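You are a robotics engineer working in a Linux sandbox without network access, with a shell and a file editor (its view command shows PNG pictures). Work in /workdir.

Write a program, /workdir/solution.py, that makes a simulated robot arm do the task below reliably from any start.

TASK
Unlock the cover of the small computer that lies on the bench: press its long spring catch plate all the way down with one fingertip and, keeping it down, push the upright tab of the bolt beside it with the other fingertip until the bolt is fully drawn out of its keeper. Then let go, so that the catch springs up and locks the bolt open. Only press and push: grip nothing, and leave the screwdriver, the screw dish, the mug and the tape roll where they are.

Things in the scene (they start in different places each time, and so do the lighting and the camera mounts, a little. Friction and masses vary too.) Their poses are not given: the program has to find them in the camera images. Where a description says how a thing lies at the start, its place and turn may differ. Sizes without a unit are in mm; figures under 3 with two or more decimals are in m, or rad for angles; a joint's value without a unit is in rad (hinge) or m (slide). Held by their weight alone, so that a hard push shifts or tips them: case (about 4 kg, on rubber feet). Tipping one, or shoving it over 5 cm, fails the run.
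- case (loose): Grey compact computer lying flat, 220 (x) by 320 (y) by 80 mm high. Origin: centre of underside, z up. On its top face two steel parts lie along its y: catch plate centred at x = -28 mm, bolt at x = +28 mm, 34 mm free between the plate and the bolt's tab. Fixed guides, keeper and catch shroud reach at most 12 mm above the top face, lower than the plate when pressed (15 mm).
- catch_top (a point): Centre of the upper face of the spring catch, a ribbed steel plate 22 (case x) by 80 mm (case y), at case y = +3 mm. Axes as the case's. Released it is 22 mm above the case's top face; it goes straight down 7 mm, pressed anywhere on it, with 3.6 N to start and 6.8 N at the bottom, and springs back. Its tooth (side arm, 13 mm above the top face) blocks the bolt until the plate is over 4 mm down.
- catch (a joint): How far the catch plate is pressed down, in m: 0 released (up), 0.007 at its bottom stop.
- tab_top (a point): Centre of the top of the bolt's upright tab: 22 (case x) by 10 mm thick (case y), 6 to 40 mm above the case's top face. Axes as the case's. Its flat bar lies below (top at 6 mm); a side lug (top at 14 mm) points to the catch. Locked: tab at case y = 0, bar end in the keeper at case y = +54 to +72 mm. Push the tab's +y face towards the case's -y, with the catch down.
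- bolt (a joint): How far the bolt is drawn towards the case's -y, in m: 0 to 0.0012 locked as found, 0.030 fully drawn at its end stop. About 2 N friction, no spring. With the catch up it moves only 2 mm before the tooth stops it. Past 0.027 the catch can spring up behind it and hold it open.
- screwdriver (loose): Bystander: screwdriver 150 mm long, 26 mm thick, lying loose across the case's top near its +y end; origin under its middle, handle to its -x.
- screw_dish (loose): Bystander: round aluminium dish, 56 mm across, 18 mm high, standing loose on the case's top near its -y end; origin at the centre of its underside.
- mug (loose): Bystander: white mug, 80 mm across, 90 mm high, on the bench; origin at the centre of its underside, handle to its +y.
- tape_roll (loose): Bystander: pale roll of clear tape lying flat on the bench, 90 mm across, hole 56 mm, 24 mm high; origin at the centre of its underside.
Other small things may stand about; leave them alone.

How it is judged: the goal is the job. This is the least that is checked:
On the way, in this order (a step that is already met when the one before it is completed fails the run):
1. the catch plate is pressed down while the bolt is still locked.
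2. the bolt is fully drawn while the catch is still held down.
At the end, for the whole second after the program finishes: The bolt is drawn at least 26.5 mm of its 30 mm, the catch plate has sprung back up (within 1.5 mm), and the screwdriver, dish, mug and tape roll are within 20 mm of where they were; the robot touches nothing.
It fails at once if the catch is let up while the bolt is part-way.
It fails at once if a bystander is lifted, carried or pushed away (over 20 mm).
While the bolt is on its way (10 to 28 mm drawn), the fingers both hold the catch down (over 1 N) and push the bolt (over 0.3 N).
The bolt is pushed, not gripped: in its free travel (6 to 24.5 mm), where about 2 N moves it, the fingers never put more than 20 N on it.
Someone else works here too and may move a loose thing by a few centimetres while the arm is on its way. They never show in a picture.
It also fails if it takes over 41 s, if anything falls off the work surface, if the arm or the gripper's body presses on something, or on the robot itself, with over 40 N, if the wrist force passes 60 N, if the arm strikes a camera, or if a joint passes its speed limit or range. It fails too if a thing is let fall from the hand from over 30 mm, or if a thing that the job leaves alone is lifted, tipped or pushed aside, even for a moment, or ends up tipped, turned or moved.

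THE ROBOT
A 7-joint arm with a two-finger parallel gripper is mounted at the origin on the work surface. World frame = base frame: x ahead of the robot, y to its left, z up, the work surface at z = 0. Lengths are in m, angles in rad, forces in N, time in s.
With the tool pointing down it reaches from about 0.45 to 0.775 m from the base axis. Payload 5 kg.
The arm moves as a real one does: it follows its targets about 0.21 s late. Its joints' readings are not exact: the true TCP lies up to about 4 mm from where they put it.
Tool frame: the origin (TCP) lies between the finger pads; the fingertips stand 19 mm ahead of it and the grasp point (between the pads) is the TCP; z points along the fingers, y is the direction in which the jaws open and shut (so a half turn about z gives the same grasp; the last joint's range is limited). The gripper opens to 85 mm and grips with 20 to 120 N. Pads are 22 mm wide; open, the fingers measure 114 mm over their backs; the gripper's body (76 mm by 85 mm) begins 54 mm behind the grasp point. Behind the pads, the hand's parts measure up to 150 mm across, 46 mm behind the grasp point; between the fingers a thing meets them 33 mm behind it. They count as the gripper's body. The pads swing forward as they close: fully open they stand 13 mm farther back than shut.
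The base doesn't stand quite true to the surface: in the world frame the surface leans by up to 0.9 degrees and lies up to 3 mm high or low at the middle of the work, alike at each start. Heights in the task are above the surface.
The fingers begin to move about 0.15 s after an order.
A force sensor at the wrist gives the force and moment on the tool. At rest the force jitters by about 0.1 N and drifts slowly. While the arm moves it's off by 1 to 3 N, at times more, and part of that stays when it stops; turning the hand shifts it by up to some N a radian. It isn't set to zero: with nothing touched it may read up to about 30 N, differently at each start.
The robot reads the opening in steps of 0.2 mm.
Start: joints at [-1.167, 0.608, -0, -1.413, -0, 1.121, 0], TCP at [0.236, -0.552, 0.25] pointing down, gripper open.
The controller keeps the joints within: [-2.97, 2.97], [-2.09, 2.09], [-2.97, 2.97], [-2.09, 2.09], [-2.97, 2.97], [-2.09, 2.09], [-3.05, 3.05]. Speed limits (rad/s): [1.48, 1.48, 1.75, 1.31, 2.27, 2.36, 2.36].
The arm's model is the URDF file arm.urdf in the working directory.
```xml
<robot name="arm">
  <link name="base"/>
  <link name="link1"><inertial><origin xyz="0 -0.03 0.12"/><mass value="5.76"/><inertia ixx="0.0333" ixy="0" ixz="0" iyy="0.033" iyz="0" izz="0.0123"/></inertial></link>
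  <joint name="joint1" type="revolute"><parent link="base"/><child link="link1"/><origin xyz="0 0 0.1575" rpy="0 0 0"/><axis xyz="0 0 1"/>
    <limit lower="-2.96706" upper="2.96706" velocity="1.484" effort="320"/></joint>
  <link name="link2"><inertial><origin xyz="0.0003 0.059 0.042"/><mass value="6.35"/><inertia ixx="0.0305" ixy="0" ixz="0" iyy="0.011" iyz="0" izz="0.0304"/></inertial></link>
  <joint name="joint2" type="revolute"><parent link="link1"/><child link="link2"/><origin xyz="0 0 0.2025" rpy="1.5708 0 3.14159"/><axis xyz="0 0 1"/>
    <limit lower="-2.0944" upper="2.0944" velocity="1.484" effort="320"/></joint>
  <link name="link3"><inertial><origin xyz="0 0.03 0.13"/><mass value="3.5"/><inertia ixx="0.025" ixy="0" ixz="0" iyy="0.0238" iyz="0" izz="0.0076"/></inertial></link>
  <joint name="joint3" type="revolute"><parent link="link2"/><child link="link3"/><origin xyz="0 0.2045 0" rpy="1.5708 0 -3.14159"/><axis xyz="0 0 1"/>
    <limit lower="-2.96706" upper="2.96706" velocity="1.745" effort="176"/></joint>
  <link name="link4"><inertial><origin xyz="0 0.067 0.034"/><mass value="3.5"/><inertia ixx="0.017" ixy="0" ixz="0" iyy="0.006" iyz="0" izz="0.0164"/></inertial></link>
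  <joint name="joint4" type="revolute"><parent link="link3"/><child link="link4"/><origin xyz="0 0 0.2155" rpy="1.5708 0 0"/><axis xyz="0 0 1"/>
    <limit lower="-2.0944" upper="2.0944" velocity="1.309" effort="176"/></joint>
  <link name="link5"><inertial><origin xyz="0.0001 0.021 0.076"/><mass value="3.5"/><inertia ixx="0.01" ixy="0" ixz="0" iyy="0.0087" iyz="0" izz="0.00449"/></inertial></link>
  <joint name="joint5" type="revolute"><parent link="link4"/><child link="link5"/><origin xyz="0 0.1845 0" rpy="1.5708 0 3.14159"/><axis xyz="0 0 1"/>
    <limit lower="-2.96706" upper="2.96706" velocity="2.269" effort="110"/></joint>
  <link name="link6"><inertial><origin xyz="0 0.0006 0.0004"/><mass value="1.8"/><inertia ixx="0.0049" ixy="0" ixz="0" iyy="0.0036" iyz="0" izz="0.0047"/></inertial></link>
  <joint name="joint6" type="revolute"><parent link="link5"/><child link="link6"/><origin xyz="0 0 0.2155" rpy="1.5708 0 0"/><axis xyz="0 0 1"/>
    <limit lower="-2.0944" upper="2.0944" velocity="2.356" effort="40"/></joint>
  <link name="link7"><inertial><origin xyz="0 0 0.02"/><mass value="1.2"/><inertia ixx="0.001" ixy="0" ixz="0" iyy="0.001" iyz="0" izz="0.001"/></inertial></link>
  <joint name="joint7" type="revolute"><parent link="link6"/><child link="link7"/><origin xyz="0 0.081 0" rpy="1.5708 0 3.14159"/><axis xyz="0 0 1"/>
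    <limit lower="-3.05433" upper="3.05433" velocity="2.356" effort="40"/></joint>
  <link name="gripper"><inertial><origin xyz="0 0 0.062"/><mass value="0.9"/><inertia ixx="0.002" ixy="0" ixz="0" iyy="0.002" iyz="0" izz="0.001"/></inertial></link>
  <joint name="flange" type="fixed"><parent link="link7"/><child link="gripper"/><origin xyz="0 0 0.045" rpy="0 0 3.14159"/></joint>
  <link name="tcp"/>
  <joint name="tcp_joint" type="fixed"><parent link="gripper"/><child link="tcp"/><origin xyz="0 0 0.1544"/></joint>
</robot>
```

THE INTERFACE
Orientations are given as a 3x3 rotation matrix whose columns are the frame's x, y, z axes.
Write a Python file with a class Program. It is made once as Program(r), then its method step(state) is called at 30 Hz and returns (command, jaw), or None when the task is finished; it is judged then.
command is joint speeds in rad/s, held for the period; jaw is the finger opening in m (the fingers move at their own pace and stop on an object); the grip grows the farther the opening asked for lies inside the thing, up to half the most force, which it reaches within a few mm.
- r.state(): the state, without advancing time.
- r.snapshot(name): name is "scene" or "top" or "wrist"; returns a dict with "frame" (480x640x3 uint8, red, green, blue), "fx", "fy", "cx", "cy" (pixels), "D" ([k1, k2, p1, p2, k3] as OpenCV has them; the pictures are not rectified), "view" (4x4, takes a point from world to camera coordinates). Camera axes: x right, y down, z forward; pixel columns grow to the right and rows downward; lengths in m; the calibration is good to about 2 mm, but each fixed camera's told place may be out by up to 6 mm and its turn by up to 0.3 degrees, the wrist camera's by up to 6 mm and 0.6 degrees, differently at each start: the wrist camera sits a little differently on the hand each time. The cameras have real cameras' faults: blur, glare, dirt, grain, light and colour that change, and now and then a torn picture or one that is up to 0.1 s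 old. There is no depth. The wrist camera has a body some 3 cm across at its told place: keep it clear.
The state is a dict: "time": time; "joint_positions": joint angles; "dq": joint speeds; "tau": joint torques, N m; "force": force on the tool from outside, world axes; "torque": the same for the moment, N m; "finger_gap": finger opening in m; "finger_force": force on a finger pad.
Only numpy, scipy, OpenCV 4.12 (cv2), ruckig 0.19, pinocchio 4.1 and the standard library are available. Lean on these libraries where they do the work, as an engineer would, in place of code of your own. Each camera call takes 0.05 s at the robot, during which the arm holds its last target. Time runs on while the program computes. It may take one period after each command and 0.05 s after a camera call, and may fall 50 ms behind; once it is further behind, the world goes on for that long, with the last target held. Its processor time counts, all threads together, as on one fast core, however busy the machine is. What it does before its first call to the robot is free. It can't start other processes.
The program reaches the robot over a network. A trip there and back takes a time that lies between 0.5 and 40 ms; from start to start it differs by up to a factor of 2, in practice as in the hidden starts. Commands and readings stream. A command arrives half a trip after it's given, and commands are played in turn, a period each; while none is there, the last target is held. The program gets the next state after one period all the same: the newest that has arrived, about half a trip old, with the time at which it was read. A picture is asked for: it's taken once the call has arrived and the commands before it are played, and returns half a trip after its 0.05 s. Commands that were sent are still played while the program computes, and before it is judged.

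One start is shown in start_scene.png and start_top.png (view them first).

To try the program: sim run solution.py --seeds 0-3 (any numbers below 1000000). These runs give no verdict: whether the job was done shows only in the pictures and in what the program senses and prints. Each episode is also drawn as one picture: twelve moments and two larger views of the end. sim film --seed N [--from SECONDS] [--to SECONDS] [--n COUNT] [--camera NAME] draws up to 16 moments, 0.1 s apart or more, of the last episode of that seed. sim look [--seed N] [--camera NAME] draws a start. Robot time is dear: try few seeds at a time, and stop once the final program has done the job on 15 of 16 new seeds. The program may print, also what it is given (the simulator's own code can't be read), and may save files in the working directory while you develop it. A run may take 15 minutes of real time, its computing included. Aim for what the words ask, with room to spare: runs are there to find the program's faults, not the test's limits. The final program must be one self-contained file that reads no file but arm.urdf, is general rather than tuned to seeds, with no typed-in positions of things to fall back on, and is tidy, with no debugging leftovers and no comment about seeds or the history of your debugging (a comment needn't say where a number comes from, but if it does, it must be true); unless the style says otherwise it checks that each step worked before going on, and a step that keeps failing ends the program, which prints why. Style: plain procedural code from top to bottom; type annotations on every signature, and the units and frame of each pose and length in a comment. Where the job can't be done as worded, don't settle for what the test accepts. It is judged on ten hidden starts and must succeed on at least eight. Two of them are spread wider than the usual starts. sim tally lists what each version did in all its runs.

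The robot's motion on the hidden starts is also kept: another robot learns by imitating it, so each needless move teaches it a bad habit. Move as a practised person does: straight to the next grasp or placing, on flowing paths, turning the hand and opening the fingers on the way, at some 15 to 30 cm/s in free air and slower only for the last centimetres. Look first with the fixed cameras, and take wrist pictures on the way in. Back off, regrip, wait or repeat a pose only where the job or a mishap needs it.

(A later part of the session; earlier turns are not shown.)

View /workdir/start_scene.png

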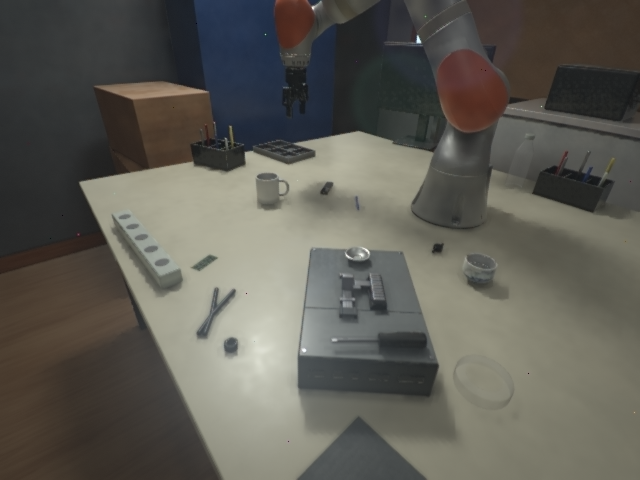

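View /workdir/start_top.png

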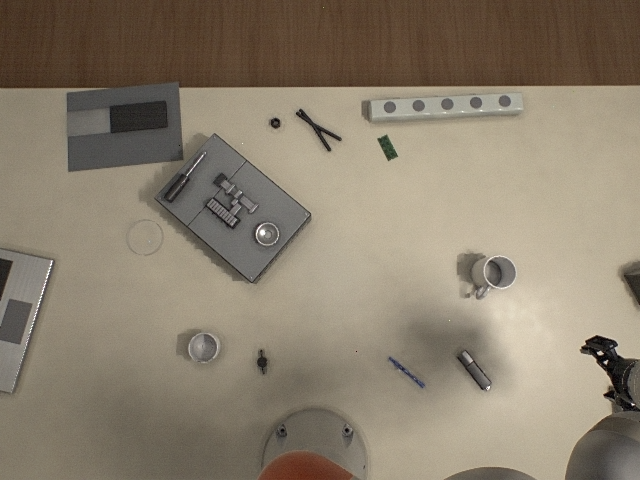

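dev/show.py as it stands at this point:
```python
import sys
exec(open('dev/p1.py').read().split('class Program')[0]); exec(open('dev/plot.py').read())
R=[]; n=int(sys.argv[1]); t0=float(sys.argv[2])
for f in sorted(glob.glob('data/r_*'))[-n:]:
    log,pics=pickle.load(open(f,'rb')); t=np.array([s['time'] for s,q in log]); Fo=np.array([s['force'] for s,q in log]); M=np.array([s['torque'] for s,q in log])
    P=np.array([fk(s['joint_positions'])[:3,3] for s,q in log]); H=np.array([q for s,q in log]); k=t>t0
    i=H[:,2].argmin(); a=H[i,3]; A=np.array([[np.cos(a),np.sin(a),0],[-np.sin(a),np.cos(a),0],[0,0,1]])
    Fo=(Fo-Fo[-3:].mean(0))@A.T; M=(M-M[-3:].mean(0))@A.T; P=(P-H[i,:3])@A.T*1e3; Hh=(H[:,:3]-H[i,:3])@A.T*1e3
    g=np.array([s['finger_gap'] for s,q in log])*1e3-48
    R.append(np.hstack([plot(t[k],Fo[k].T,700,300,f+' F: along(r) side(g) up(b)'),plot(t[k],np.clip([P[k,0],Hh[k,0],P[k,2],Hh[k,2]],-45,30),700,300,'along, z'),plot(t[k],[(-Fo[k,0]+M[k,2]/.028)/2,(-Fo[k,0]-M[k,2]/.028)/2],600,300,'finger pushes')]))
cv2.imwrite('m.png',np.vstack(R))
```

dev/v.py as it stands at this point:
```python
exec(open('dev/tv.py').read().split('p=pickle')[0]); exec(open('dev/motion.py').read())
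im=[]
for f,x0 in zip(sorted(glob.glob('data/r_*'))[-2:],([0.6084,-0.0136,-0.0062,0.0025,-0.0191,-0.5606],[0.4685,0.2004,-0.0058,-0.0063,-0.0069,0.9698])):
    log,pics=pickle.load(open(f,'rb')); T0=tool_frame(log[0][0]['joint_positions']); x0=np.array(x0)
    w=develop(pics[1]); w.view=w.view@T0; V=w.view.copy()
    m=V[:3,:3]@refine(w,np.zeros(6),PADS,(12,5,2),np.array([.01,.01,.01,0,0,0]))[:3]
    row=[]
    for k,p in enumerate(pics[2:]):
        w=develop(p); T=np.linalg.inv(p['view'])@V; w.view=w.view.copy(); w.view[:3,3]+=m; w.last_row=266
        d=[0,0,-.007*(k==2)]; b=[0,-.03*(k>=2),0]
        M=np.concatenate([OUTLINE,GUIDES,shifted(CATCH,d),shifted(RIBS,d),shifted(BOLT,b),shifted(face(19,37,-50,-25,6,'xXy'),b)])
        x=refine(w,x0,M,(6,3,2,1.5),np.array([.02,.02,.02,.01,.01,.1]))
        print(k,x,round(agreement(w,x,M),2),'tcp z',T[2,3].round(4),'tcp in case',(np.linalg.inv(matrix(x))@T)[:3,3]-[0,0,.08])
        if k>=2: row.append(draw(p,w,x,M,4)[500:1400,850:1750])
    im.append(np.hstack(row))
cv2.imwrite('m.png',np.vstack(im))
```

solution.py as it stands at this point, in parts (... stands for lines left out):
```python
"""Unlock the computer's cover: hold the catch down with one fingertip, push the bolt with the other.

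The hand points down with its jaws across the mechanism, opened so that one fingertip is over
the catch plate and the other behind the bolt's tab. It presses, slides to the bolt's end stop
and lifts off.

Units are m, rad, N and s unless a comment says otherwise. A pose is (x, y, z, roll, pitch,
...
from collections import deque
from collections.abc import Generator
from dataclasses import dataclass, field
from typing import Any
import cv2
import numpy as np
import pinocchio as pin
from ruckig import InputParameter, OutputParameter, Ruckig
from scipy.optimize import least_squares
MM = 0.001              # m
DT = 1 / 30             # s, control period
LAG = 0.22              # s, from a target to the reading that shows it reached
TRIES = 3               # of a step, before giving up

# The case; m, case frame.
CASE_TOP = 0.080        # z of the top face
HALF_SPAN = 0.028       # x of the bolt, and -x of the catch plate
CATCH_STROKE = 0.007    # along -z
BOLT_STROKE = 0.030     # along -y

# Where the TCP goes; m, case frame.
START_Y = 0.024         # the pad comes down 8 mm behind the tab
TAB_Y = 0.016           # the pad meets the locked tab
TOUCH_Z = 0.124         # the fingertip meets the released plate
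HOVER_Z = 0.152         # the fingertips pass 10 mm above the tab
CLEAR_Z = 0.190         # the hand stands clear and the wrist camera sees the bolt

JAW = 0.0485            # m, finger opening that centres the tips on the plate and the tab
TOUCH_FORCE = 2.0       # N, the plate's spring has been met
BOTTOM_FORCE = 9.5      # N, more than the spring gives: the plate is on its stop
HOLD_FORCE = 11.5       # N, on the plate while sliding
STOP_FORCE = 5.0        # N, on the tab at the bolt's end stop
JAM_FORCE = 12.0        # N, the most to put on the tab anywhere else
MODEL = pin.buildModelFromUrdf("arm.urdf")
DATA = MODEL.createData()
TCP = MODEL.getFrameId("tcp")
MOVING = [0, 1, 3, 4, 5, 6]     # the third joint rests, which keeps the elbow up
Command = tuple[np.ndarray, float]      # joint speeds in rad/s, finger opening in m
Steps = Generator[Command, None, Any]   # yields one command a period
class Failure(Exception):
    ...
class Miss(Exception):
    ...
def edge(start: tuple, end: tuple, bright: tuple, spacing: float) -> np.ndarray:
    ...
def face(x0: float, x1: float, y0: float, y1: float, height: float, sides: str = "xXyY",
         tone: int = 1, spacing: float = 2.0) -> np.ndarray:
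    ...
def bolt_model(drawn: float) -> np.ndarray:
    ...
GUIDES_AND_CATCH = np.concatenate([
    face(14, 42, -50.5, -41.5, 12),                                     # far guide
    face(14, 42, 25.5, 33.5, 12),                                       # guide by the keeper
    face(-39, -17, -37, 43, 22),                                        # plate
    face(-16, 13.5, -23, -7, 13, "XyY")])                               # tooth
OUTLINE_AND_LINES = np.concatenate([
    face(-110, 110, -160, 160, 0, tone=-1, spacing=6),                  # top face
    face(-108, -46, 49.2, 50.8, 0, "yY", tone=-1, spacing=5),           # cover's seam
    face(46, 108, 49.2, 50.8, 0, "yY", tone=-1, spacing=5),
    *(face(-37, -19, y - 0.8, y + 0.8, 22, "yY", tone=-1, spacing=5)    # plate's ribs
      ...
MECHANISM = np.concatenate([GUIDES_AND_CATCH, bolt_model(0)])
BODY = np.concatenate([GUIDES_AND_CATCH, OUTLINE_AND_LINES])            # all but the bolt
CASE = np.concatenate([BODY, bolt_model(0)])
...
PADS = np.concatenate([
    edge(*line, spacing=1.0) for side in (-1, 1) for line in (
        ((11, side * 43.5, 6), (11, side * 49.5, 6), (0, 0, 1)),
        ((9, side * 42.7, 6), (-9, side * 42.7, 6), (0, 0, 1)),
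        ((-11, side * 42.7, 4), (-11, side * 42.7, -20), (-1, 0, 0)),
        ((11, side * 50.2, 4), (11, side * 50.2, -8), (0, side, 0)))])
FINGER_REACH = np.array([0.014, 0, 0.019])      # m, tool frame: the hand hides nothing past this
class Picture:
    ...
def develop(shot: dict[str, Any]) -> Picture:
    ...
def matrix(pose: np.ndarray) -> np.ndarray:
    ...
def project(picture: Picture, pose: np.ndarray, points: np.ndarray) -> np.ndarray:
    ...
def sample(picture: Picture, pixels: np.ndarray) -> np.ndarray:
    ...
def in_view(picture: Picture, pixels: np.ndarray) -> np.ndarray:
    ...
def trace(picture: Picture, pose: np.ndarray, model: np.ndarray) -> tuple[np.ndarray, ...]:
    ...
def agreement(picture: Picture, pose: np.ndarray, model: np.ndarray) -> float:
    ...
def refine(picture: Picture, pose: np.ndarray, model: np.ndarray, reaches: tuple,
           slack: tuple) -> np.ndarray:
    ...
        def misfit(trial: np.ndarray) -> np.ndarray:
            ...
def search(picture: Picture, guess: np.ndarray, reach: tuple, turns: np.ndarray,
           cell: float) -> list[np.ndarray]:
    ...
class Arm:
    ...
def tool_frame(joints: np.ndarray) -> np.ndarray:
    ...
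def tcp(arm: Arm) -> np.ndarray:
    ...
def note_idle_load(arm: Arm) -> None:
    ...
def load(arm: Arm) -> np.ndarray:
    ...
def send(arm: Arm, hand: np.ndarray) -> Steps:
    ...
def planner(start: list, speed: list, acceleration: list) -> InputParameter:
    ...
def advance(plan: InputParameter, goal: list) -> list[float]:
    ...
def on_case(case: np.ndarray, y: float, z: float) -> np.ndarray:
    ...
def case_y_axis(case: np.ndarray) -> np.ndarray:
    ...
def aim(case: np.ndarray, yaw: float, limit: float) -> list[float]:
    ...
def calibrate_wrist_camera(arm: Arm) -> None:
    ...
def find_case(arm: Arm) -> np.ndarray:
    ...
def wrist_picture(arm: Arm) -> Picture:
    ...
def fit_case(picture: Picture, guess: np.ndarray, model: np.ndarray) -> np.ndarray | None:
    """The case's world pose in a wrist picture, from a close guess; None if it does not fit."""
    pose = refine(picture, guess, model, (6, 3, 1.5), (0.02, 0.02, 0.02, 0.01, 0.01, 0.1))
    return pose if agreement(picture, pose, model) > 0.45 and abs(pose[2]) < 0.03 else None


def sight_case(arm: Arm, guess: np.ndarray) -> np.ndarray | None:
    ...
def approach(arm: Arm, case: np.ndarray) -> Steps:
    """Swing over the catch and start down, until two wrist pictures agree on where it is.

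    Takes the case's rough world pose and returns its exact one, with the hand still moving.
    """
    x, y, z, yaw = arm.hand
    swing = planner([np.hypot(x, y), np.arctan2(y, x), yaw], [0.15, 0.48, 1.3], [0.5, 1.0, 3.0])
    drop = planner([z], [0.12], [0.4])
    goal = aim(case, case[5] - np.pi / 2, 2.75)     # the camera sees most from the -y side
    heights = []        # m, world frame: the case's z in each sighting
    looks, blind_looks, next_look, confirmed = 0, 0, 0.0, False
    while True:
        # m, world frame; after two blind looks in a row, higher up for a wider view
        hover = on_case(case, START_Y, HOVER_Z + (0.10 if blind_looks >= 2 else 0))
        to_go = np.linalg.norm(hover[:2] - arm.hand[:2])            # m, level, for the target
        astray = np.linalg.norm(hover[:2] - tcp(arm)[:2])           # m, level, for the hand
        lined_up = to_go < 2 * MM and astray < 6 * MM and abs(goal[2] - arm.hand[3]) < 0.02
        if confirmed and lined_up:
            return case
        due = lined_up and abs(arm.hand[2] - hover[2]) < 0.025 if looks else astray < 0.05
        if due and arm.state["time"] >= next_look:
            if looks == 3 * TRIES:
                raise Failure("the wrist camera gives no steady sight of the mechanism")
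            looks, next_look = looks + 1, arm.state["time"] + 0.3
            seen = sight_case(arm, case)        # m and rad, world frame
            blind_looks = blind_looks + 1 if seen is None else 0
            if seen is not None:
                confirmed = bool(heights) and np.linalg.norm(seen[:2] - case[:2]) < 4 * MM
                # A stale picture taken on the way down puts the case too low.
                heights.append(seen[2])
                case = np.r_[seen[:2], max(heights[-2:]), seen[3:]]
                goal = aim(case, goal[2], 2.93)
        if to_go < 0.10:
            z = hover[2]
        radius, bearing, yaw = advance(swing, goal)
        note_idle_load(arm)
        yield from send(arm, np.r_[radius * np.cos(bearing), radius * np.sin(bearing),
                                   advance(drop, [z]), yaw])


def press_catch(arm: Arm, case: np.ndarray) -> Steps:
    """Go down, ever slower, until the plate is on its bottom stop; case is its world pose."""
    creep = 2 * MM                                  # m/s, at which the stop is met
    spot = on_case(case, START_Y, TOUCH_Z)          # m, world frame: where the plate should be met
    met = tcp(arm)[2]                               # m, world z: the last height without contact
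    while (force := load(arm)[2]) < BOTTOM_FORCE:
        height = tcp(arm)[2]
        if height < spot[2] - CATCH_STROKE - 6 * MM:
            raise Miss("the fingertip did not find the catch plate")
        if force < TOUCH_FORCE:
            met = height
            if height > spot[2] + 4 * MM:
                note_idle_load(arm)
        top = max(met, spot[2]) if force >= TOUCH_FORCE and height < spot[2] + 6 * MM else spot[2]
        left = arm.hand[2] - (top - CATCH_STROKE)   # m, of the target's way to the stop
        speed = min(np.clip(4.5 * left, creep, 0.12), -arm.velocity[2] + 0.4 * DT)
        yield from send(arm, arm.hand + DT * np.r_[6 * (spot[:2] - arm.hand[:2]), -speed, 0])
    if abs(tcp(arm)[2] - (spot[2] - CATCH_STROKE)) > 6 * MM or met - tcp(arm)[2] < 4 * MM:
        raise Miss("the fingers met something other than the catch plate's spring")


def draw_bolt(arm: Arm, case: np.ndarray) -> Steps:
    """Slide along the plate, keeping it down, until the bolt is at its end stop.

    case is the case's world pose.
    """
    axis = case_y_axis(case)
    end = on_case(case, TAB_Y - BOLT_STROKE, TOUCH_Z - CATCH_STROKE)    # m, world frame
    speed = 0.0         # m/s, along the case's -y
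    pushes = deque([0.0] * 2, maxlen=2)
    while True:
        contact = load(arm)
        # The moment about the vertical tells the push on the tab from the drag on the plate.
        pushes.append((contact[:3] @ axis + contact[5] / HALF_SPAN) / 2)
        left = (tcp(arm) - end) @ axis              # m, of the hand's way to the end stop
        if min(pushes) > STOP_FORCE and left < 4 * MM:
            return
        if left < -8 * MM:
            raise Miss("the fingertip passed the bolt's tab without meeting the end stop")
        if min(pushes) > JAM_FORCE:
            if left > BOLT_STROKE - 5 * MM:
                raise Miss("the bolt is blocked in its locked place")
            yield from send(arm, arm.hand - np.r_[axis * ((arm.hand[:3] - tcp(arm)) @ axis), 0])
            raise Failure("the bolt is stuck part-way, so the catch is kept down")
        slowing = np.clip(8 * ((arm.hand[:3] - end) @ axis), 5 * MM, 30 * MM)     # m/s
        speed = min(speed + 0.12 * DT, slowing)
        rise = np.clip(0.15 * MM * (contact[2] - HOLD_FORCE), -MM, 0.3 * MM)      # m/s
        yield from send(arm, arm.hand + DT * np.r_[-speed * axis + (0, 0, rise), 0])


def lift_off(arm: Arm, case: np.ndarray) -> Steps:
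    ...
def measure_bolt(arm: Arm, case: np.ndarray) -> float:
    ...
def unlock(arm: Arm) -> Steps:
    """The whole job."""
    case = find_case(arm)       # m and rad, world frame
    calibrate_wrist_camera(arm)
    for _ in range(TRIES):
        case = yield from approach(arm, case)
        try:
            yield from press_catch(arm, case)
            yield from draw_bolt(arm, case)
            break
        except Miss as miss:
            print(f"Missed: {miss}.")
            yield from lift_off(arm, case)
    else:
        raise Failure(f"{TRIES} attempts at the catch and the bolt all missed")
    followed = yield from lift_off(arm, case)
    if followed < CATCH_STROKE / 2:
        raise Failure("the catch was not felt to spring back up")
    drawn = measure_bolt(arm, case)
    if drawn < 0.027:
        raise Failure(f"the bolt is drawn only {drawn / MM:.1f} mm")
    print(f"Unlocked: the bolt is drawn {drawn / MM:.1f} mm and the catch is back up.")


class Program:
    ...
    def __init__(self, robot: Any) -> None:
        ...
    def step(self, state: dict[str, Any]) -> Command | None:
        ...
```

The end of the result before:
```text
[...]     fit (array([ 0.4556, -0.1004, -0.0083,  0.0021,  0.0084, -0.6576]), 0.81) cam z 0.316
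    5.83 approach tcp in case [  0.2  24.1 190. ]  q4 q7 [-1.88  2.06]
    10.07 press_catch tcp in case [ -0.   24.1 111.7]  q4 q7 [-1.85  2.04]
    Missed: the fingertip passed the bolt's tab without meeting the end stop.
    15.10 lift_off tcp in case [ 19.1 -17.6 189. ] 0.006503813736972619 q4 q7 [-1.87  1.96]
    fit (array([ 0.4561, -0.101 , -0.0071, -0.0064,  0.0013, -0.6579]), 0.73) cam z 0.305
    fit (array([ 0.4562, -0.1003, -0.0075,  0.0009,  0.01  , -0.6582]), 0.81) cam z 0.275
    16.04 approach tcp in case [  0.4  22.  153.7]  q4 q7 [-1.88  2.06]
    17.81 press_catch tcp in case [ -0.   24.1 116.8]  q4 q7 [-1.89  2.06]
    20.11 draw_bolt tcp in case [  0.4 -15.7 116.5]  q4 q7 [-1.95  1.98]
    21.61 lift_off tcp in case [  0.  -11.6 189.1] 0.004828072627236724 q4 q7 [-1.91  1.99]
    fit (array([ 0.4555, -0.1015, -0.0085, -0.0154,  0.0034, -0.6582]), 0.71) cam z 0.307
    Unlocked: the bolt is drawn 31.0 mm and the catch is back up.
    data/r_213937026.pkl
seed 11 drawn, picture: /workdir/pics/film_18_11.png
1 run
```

```bash
cd /workdir; python3 - <<'E'
s=open('solution.py').read()
def rep(a,b):
    global s
    assert s.count(a)==1,a
    s=s.replace(a,b)
rep("""    return pose if agreement(picture, pose, model) > 0.45 and abs(pose[2]) < 0.03 else None
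""","""    on_bench = abs(pose[2]) < 0.03 and np.hypot(pose[3], pose[4]) < 0.05
    return pose if on_bench and agreement(picture, pose, model) > 0.45 else None
""")
a=s.index("    heights = []"); b=s.index("        if to_go < 0.10")
s=s[:a]+'''    sightings = []      # m, world frame: where the wrist pictures put the case
    looks, blind_looks, next_look, confirmed = 0, 0, 0.0, False
    while True:
        # m, world frame; after two blind looks in a row, higher up for a wider view
        hover = on_case(case, START_Y, HOVER_Z + (0.10 if blind_looks >= 2 else 0))
        to_go = np.linalg.norm(hover[:2] - arm.hand[:2])            # m, level, for the target
        astray = np.linalg.norm(hover[:2] - tcp(arm)[:2])           # m, level, for the hand
        lined_up = to_go < 2 * MM and astray < 6 * MM and abs(goal[2] - arm.hand[3]) < 0.02
        if confirmed and lined_up:
            return case
        # The first sighting is made on the way in, the one that confirms it as late as may be.
        due = lined_up and abs(arm.hand[2] - hover[2]) < 0.025 if sightings else astray < 0.05
        if due and arm.state["time"] >= next_look:
            if looks == 3 * TRIES:
                raise Failure("the wrist camera gives no steady sight of the mechanism")
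            looks, next_look = looks + 1, arm.state["time"] + 0.3
            seen = sight_case(arm, case)        # m and rad, world frame
            blind_looks = blind_looks + 1 if seen is None else 0
            if seen is not None:
                confirmed = any(np.linalg.norm(seen[:3] - other) < 4 * MM for other in sightings)
                sightings.append(seen[:3].copy())
                if not confirmed:       # a stale picture on the way down puts the case too low
                    seen[2] = max(seen[2], case[2])
                case = seen
                goal = aim(case, goal[2], 2.93)
'''+s[b:]
rep("(spot[2] - CATCH_STROKE)) > 6 * MM","(spot[2] - CATCH_STROKE)) > 5 * MM")
rep("""print(f"Unlocked: the bolt is drawn {drawn / MM:.1f} mm and the catch is back up.")""","""print(f"Unlocked: the bolt shows drawn about {drawn / MM:.0f} mm and the catch is back up.")""")
rep("the bolt is drawn only {drawn / MM:.1f} mm","the bolt shows drawn only about {drawn / MM:.0f} mm")
rep('''"""Unlock the computer's cover: hold the catch down with one fingertip, push the bolt with the other.''','''"""Unlock the computer's cover: one fingertip holds the catch down, the other pushes the bolt.''')
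rep("# Where the TCP goes; m, case frame.","# Where the TCP goes; m, case frame as the wrist camera places it.")
rep("""    pushes = deque([0.0] * 2, maxlen=2)
""","""    pushes = deque([0.0] * 2, maxlen=2)     # N, on the tab: the last two readings
""")
rep("""    x, y, z, yaw = arm.hand
""","""    x, y, z, yaw = arm.hand     # m and rad, world frame
    # The swing is planned in radius (m), bearing and yaw (rad) about the base axis.
""")
open('solution.py','w').write(s)
E
cat solution.py dev/logger.py > dev/run.py; sim run dev/run.py --seeds 100-105 | cut -c1-130; python3 dev/show.py 6 3
```

View /workdir/m.png

```text
seed 100: ran (10.8 s, 0.35 s of it while the program computed)
  peaks (forces smoothed over 0.04 s; joint_speed as a share of its limit): {'wrist_N': 20.41, 'joint_speed': 0.38}
  printed:
    top [ 0.4801 -0.0433  0.      0.      0.     -0.7114]
    fit None cam z 0.369
    fit None cam z 0.369
    fit (array([ 0.4808, -0.0362, -0.0072,  0.0004, -0.0062, -0.7245]), 0.74) cam z 0.337
    fit (array([ 0.4809, -0.036 , -0.0072, -0.0001, -0.    , -0.7224]), 0.71) cam z 0.302
    3.88 approach tcp in case [  1.9  21.1 177.3]  q4 q7 [-1.82  2.26]
    5.68 press_catch tcp in case [ -0.   24.1 117.5]  q4 q7 [-1.84  2.26]
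    7.95 draw_bolt tcp in case [  0.5 -15.4 117.2]  q4 q7 [-1.91  2.19]
    9.45 lift_off tcp in case [  0.  -11.5 189.1] 0.006321049508650922 q4 q7 [-1.87  2.2 ]
    fit (array([ 0.4805, -0.0377, -0.0076, -0.0238, -0.0101, -0.7195]), 0.7) cam z 0.304
    Unlocked: the bolt shows drawn about 31 mm and the catch is back up.
    data/r_213978549.pkl
seed 101: ran (10.77 s, 0.34 s of it while the program computed)
  peaks (forces smoothed over 0.04 s; joint_speed as a share of its limit): {'wrist_N': 21.07, 'joint_speed': 0.32}
  printed:
    top [ 0.562  -0.0357  0.      0.      0.      0.1449]
    fit (array([ 0.5609, -0.0362, -0.0064,  0.0021, -0.0111,  0.1451]), 0.73) cam z 0.367
    fit (array([ 0.5609, -0.0366, -0.0071,  0.0047, -0.0079,  0.1453]), 0.77) cam z 0.321
    3.75 approach tcp in case [  0.5  23.9 197.3]  q4 q7 [-1.62  1.4 ]
    5.58 press_catch tcp in case [  0.   24.1 117.7]  q4 q7 [-1.65  1.4 ]
    7.92 draw_bolt tcp in case [  0.2 -16.  117.4]  q4 q7 [-1.62  1.33]
    9.42 lift_off tcp in case [  0.  -11.8 189.2] 0.0066172184322492444 q4 q7 [-1.59  1.34]
    fit (array([ 0.562 , -0.037 , -0.0057, -0.0075, -0.0186,  0.1478]), 0.77) cam z 0.303
    Unlocked: the bolt shows drawn about 30 mm and the catch is back up.
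    data/r_213979031.pkl
seed 102: ran (9.98 s, 0.35 s of it while the program computed)
  peaks (forces smoothed over 0.04 s; joint_speed as a share of its limit): {'wrist_N': 25.83, 'joint_speed': 0.32}
  printed:
    top [ 0.526   0.0192  0.      0.      0.     -0.2954]
    fit (array([ 0.5186,  0.0144, -0.0065,  0.003 , -0.0018, -0.3012]), 0.76) cam z 0.373
    fit (array([ 0.5183,  0.0121, -0.0091, -0.0114, -0.0025, -0.3009]), 0.74) cam z 0.327
    3.97 approach tcp in case [  1.9  26.8 198.4]  q4 q7 [-1.72  1.94]
    5.10 press_catch tcp in case [ -0.   24.1 120. ]  q4 q7 [-1.74  1.94]
    7.17 draw_bolt tcp in case [  0.4 -14.5 119.7]  q4 q7 [-1.79  1.87]
    8.63 lift_off tcp in case [  0.  -10.5 189. ] 0.0048210170528466545 q4 q7 [-1.75  1.88]
    fit (array([ 0.5183,  0.0129, -0.0069, -0.014 ,  0.009 , -0.3065]), 0.75) cam z 0.308
    Unlocked: the bolt shows drawn about 30 mm and the catch is back up.
    data/r_213976853.pkl
seed 103: ran (10.41 s, 0.34 s of it while the program computed)
  peaks (forces smoothed over 0.04 s; joint_speed as a share of its limit): {'wrist_N': 29.18, 'joint_speed': 0.32}
  printed:
    top [ 0.4164 -0.1617  0.      0.      0.      0.3843]
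    fit (array([ 0.4131, -0.1726, -0.0083,  0.0018, -0.0092,  0.3731]), 0.73) cam z 0.366
    fit (array([ 0.4131, -0.1731, -0.008 ,  0.0069, -0.0084,  0.3717]), 0.74) cam z 0.304
    3.25 approach tcp in case [  2.2  26.8 179.2]  q4 q7 [-2.02  0.84]
    5.22 press_catch tcp in case [ -0.   24.1 116.5]  q4 q7 [-2.03  0.84]
    7.55 draw_bolt tcp in case [ -0.1 -15.9 116.3]  q4 q7 [-1.95  0.77]
    9.05 lift_off tcp in case [  0.  -11.9 189.1] 0.005314724810193461 q4 q7 [-1.93  0.78]
    fit (array([ 0.4123, -0.1735, -0.0066,  0.0027,  0.0092,  0.3652]), 0.69) cam z 0.305
    Unlocked: the bolt shows drawn about 30 mm and the catch is back up.
    data/r_213977326.pkl
seed 104: ran (11.2 s, 0.33 s of it while the program computed)
  peaks (forces smoothed over 0.04 s; joint_speed as a share of its limit): {'wrist_N': 19.83, 'joint_speed': 0.32}
  printed:
    top [ 0.6273  0.1173  0.      0.      0.     -0.187 ]
    fit (array([ 0.6329,  0.1135, -0.0055, -0.0045, -0.0034, -0.1958]), 0.72) cam z 0.368
    fit (array([ 0.6331,  0.1133, -0.0053, -0.0028,  0.0007, -0.1937]), 0.76) cam z 0.322
    4.33 approach tcp in case [ -1.5  24.4 195.6]  q4 q7 [-1.28  1.98]
    6.07 press_catch tcp in case [  0.   24.1 117.9]  q4 q7 [-1.3   1.98]
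    8.33 draw_bolt tcp in case [  0.3 -15.2 117.5]  q4 q7 [-1.36  1.92]
    9.83 lift_off tcp in case [  0.  -11.5 189.1] 0.005843948848481412 q4 q7 [-1.32  1.93]
    fit (array([ 0.6328,  0.1122, -0.0055, -0.0261, -0.0003, -0.1953]), 0.73) cam z 0.306
    Unlocked: the bolt shows drawn about 31 mm and the catch is back up.
    data/r_213991350.pkl
seed 105: ran (11.58 s, 0.33 s of it while the program computed)
  peaks (forces smoothed over 0.04 s; joint_speed as a share of its limit): {'wrist_N': 20.94, 'joint_speed': 0.32}
  printed:
    top [ 0.5411  0.1387  0.      0.      0.     -0.0456]
    fit None cam z 0.366
    fit None cam z 0.366
    fit (array([ 0.5329,  0.1296, -0.0055,  0.0123, -0.0005, -0.0435]), 0.75) cam z 0.34
    fit (array([ 0.5322,  0.129 , -0.0047,  0.0044,  0.0089, -0.0471]), 0.79) cam z 0.297
    4.73 approach tcp in case [  1.5  26.3 166.9]  q4 q7 [-1.64  1.89]
    6.57 press_catch tcp in case [ -0.   24.1 116.7]  q4 q7 [-1.65  1.89]
    8.73 draw_bolt tcp in case [  0.4 -14.9 116.3]  q4 q7 [-1.69  1.82]
    10.23 lift_off tcp in case [  0.  -11.  189.1] 0.006385979649923157 q4 q7 [-1.65  1.83]
    fit (array([ 0.5316,  0.1288, -0.0047, -0.0053,  0.0152, -0.0469]), 0.79) cam z 0.306
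    Unlocked: the bolt shows drawn about 30 mm and the catch is back up.
    data/r_213992796.pkl
seed 100 drawn, picture: /workdir/pics/film_24_100.png
seed 101 drawn, picture: /workdir/pics/film_24_101.png
seed 102 drawn, picture: /workdir/pics/film_24_102.png
seed 103 drawn, picture: /workdir/pics/film_24_103.png
seed 104 drawn, picture: /workdir/pics/film_24_104.png
seed 105 drawn, picture: /workdir/pics/film_24_105.png
6 run
```

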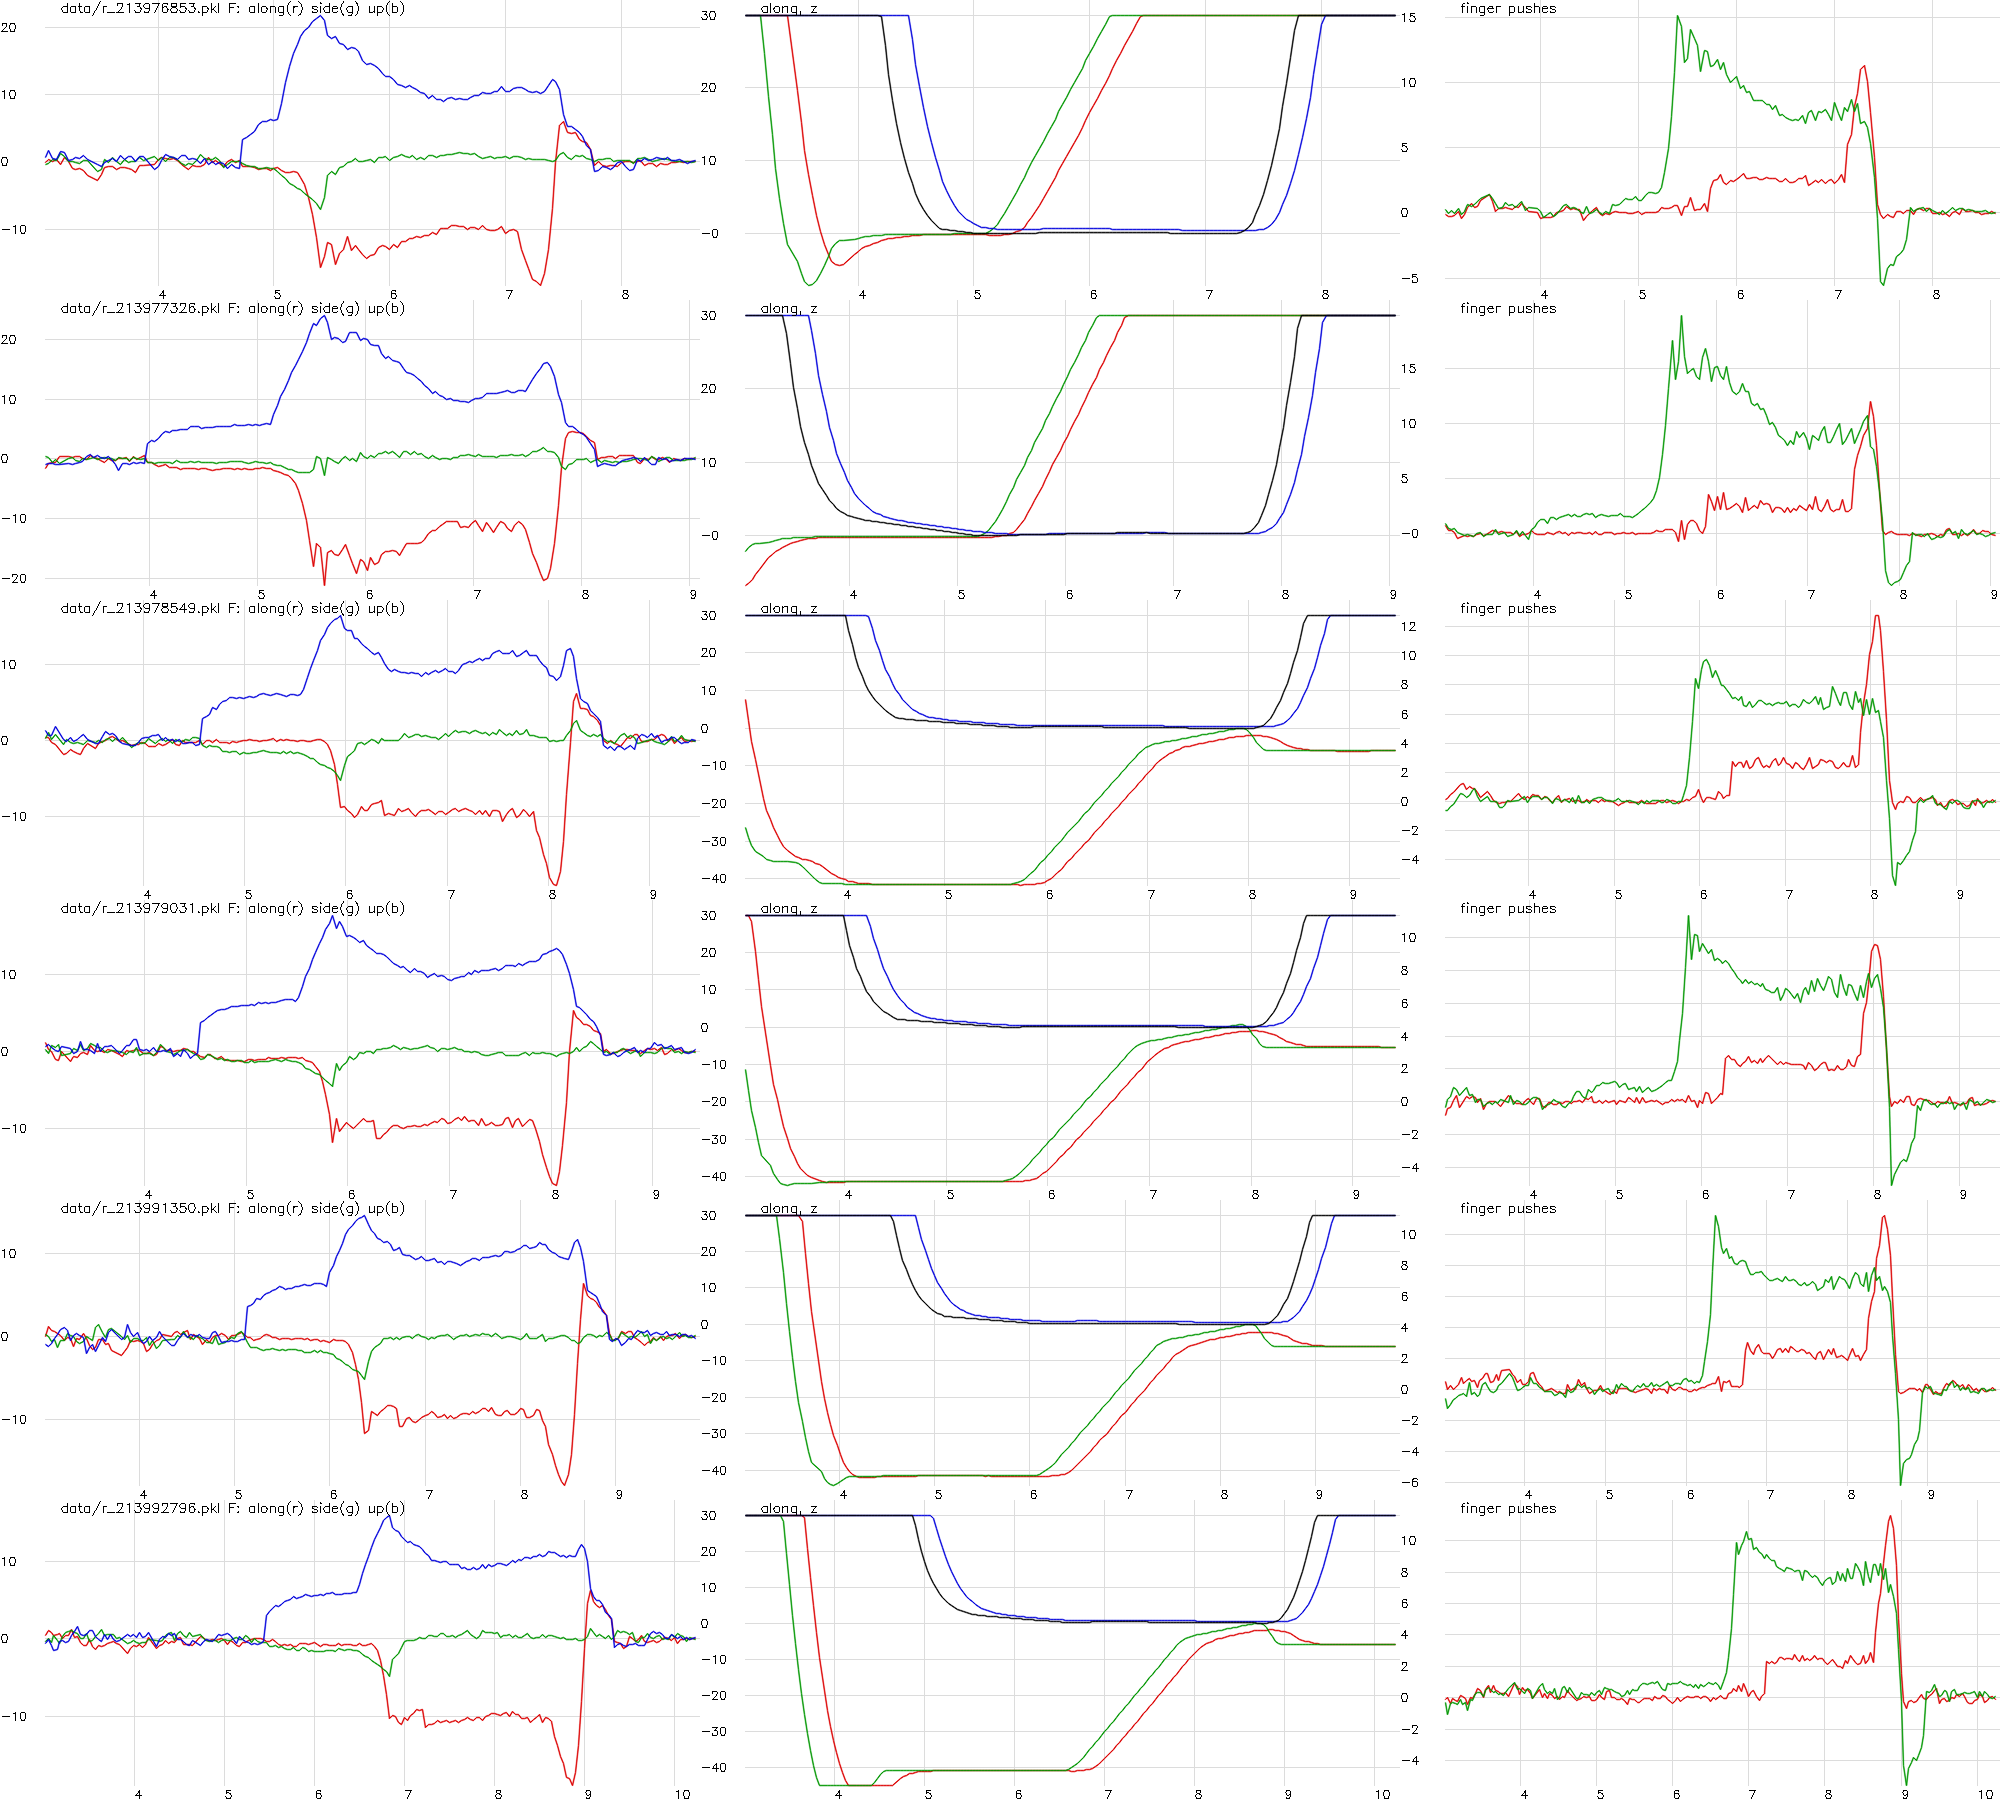

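```bash
cd /workdir; cat > dev/v.py <<'E'
import pickle,glob,time
exec(open('solution.py').read()); np.set_printoptions(precision=3,suppress=True,linewidth=150)
class R:
    def snapshot(s,n): return s.p
im=[]
for f in('data/r_213978549.pkl','data/r_213992796.pkl','data/r_213779473.pkl','data/r_213937026.pkl'):
    log,pics=pickle.load(open(f,'rb')); r=R(); arm=Arm(r,log[0][0],np.array(log[0][0]['joint_positions']),None,None,None,0)
    r.p=pics[0]; c=find_case(arm); r.p=pics[1]; calibrate_wrist_camera(arm); r.p=pics[3]; c=sight_case(arm,c)
    r.p=pics[2]; w=wrist_picture(arm); m=search(w,c,(.08,.08),np.radians(np.arange(-24,25,4)),.002)[0]; x=refine(w,m,CASE,(6,3,1.5),(.02,.02,.02,.01,.01,.1)); print(m-c,x-c,agreement(w,x,CASE))
    i=cv2.resize(pics[2]['frame'][...,::-1],None,fx=3,fy=3,interpolation=cv2.INTER_CUBIC)
    for p in trace(w,c,CASE)[1]: cv2.circle(i,tuple(np.round(p*3+1).astype(int).tolist()),1,(0,0,255),-1)
    im.append(i[200:1000,500:1400])
cv2.imwrite('m.png',np.vstack([np.hstack(im[:2]),np.hstack(im[2:])]))
E
python3 dev/v.py
```

View /workdir/m.png

```text
[0.    0.008 0.    0.    0.    0.   ] [-0.003 -0.004  0.004 -0.112 -0.043  0.009] 0.581154948158355
[0. 0. 0. 0. 0. 0.] [-0.006 -0.004  0.007 -0.035  0.062 -0.004] 0.6719872742846627
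[0.002 0.01  0.    0.    0.    0.   ] [ 0.003  0.009 -0.001 -0.002 -0.017 -0.001] 0.5769571352575217
[0.    0.008 0.    0.    0.    0.   ] [-0.005 -0.     0.006 -0.084  0.003 -0.001] 0.5680531533273743
```

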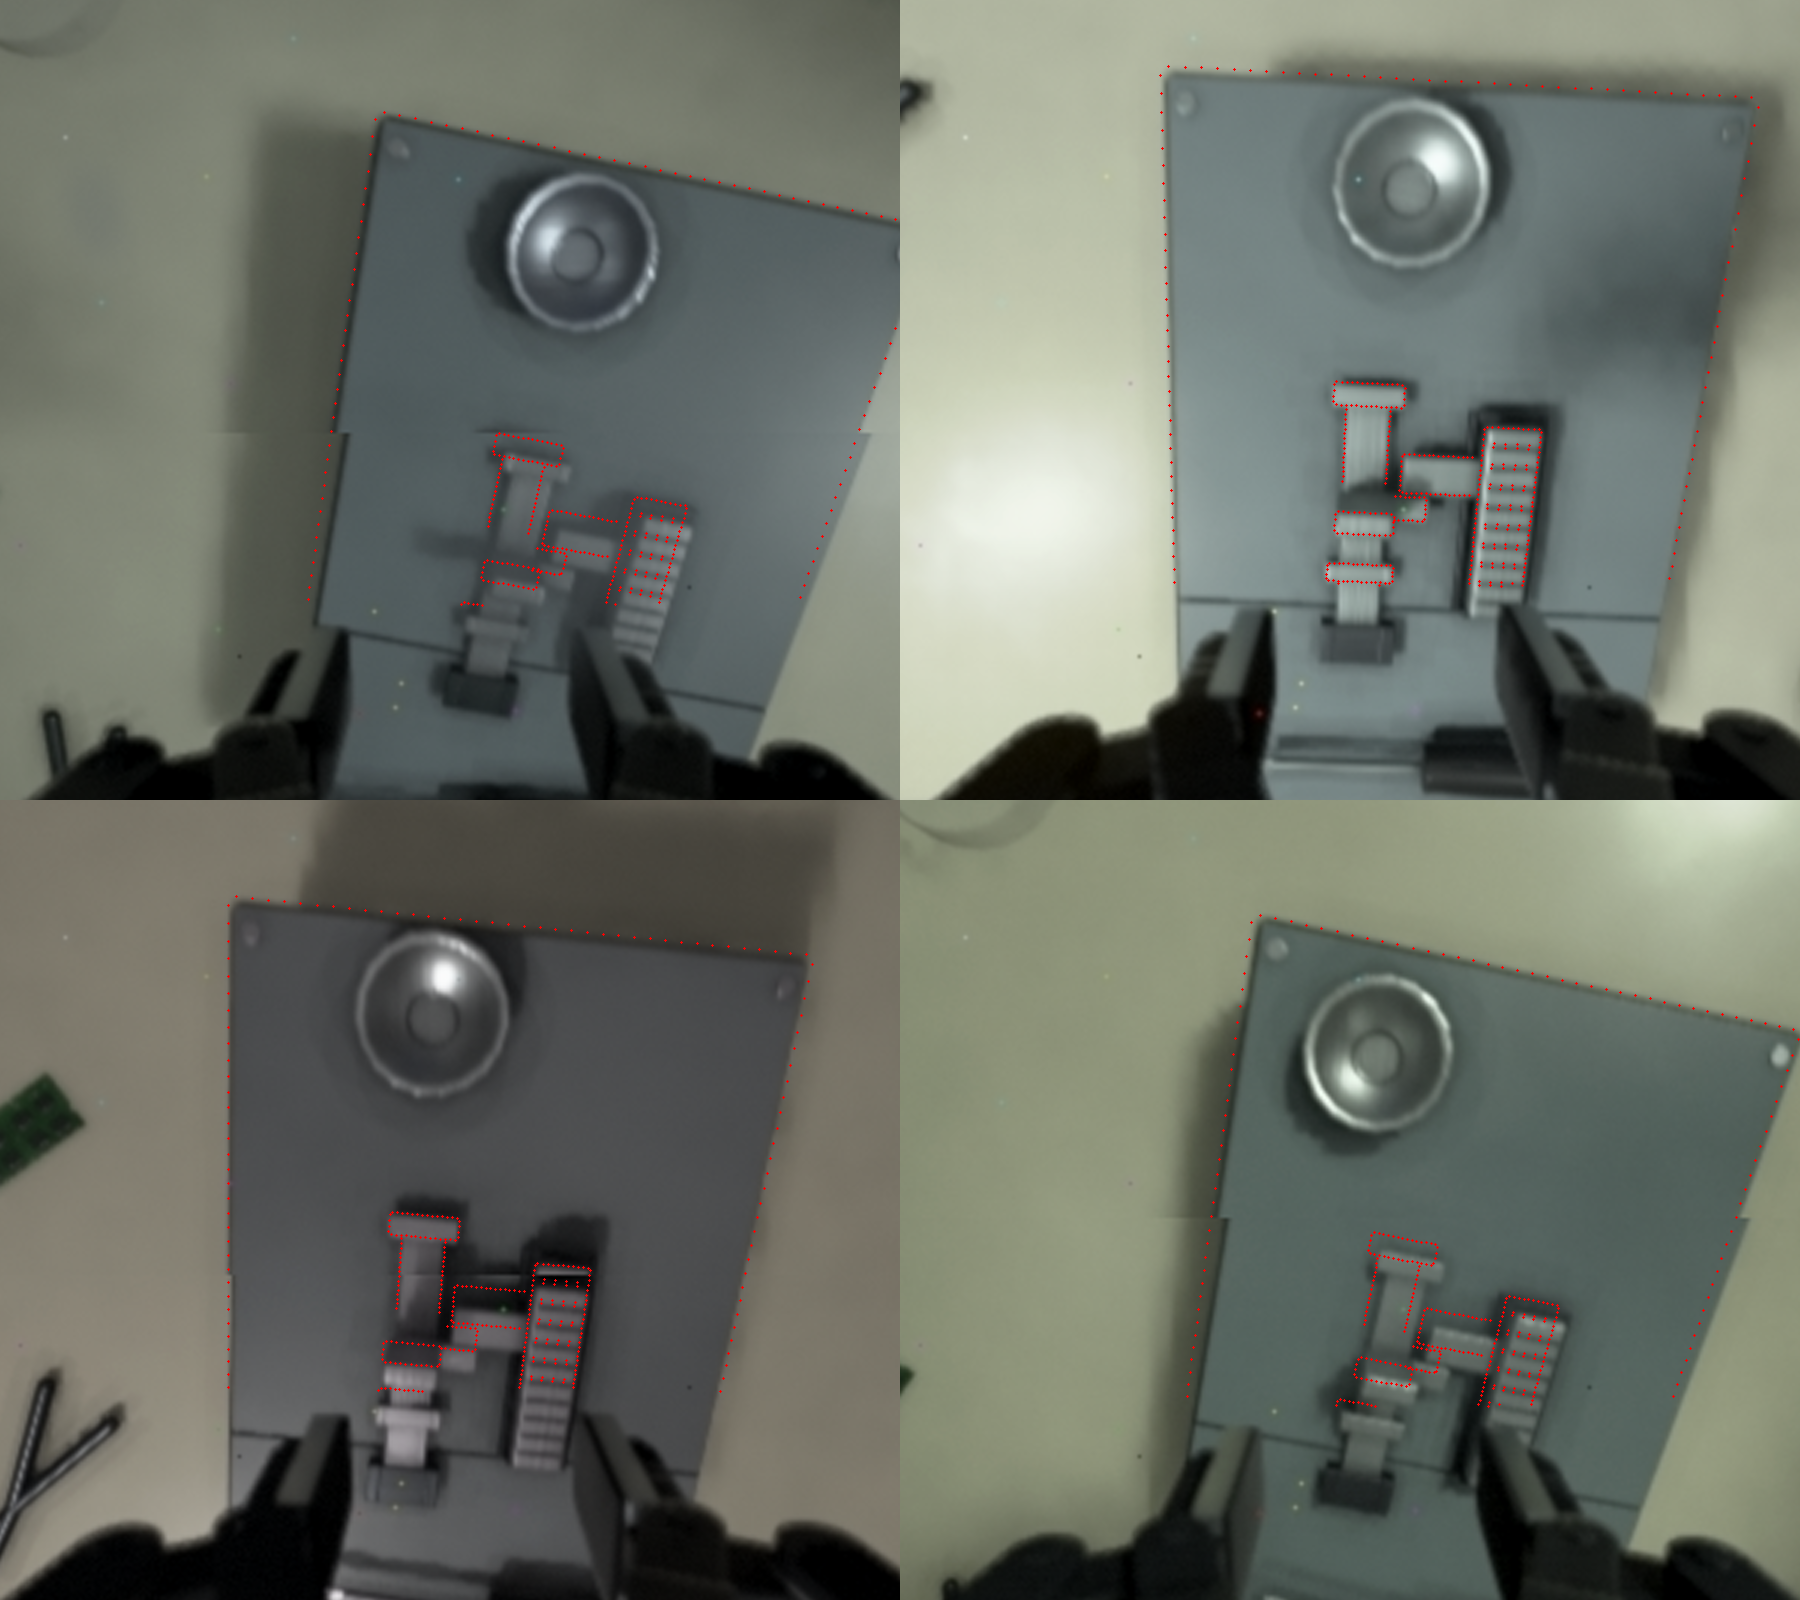

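```bash
cd /workdir; cat > dev/off2.py <<'E'
import pickle,glob,time
exec(open('solution.py').read()); np.set_printoptions(precision=1,suppress=True,linewidth=170)
class R:
    def snapshot(s,n): return s.p
for f in sorted(glob.glob('data/r_*'))[2:]:
    log,pics=pickle.load(open(f,'rb')); r=R(); arm=Arm(r,log[0][0],np.array(log[0][0]['joint_positions']),None,None,None,0)
    r.p=pics[0]; c=find_case(arm); r.p=pics[1]; calibrate_wrist_camera(arm); S=[]
    for p in pics[2:-1]: r.p=p; S.append(sight_case(arm,c))
    r.p=pics[-1]; print(f[-10:-4],*[None if s is None else (s-S[-1])[[0,1,2,5]]*1e3 for s in S[:-1]],'z',round(S[-1][2]*1e3,1),'bottom',round((min(h[2] for _,h in log)-S[-1][2])*1e3,1),'bolt',measure_bolt(arm,S[-1])*1e3)
E
python3 dev/off2.py; python3 - <<'E'
s=open('solution.py').read()
def rep(a,b):
    global s
    assert s.count(a)==1,a
    s=s.replace(a,b)
rep("""    pose = refine(picture, guess, model, (6, 3, 1.5), (0.02, 0.02, 0.02, 0.01, 0.01, 0.1))
""","""    level = refine(picture, guess, model, (6, 3), (0.02, 0.02, 0.02, 0, 0, 0.1))
    pose = refine(picture, level, model, (2, 1.5), (0.02, 0.02, 0.02, 0.01, 0.01, 0.1))
""")
rep("""                confirmed = any(np.linalg.norm(seen[:3] - other) < 4 * MM for other in sightings)
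                sightings.append(seen[:3].copy())
                if not confirmed:       # a stale picture on the way down puts the case too low
                    seen[2] = max(seen[2], case[2])
                case = seen
""","""                alike = [old for old in sightings if np.linalg.norm(seen[:3] - old) < 4 * MM]
                confirmed = bool(alike)
                sightings.append(seen[:3])
                # A stale picture on the way down puts the case too low, so trust the higher.
                height = max(pose[2] for pose in [seen, *(alike or [case])])    # m, world z
                case = np.r_[seen[:2], height, seen[3:]]
""")
rep("""        raise Miss("the fingers met something other than the catch plate's spring")
""","""        raise Miss("the fingers met something other than the catch plate's spring")
    # The target leads the hand: take half of that lead back, or the force goes on rising.
    yield from send(arm, arm.hand + (0, 0, creep * LAG / 2, 0))
""")
rep("-MM, 0.3 * MM)","-MM, 0.6 * MM)")
open('solution.py','w').write(s)
E
echo; python3 dev/off2.py
```

```text
777984 [ 0.1  0.8  1.3 -4.8] z -7.9 bottom 116.6 bolt 30.0
778311 [-0.1  0.5  0.1 -1.3] z -5.2 bottom 116.8 bolt 30.5
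778614 [-0.1  0.9  0.9 -1. ] z -6.7 bottom 117.0 bolt 30.5
779473 [ 1.8 10.2 -0.5  1.6] [-0.1  0.3  0.6  2.2] z -8.1 bottom 117.8 bolt 30.0
821927 [-0.7  1.7  0.5  1.2] z -6.8 bottom 116.2 bolt 30.5
823460 [-0.4  1.1 -1.5  1.9] z -3.1 bottom 114.2 bolt 30.5
836717 [-0.2  0.6  0.5 -8.3] z -6.6 bottom 116.7 bolt 31.0
837073 [ 0.8 -0.  -0.2  0.4] z -5.2 bottom 116.1 bolt 30.5
837256 [-0.3  0.1  1.1 -2.1] z -7.1 bottom 116.0 bolt 29.500000000000004
937026 None [-0.9  0.1 -1.1 -0.5] [-0.8  0.  -0.9  0.1] [-0.8  0.  -0.8  1.1] [-0.4  0.5  0.4  1. ] z -7.5 bottom 109.7 bolt 31.0
976853 [ 0.   0.9  2.6 -0.2] z -9.1 bottom 119.1 bolt 30.0
977326 [-0.1  1.  -0.3  1.3] z -8.0 bottom 116.0 bolt 29.500000000000004
978549 None [-0.5  0.1 -0.  -2.2] z -7.2 bottom 116.7 bolt 31.0
979031 [-0.3  0.6  0.7 -0.2] z -7.1 bottom 117.2 bolt 30.5
991350 [-0.5  0.4 -0.3 -2.3] z -5.2 bottom 116.8 bolt 31.0
992796 None [-0.2 -0.1 -0.9  3.7] z -4.7 bottom 115.8 bolt 30.0

777984 [ 0.1  0.8  1.3 -5. ] z -7.9 bottom 116.6 bolt 30.0
778311 [-0.1  0.5  0.2 -1.1] z -5.2 bottom 116.8 bolt 30.5
778614 [-0.   0.9  0.9 -1.1] z -6.7 bottom 117.0 bolt 30.5
779473 [ 1.8 10.2 -0.5  1.3] [-0.1  0.3  0.6  2. ] z -8.2 bottom 117.8 bolt 30.0
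821927 [-0.8  1.6  0.2  1.8] z -6.6 bottom 116.0 bolt 30.5
823460 [-0.4  1.1 -1.5  1.9] z -3.2 bottom 114.3 bolt 30.5
836717 [-0.3  0.6  0.4 -8.3] z -6.6 bottom 116.6 bolt 31.0
837073 [ 0.8  0.  -0.1  0.5] z -5.2 bottom 116.1 bolt 30.5
837256 [-0.3  0.2  1.  -2.3] z -7.2 bottom 116.1 bolt 29.500000000000004
937026 None [-0.8  0.1 -1.1 -0.8] [-0.8  0.  -0.9  0.2] [-0.8  0.  -0.8  1. ] [-0.4  0.4  0.4  0.1] z -7.4 bottom 109.7 bolt 31.0
976853 [ 0.   1.   2.5 -0.6] z -9.1 bottom 119.1 bolt 30.0
977326 [-0.2  1.  -0.3  2. ] z -8.0 bottom 116.0 bolt 29.500000000000004
978549 None [-0.5  0.1 -0.1 -2.3] z -7.2 bottom 116.7 bolt 31.0
979031 [-0.3  0.6  0.8  0.2] z -7.1 bottom 117.2 bolt 30.5
991350 [-0.5  0.3 -0.2 -2.3] z -5.3 bottom 116.8 bolt 31.0
992796 [-0.4  0.5 -0.1  5.8] [-0.1 -0.1 -0.5  2.8] z -5.0 bottom 116.2 bolt 29.500000000000004
```

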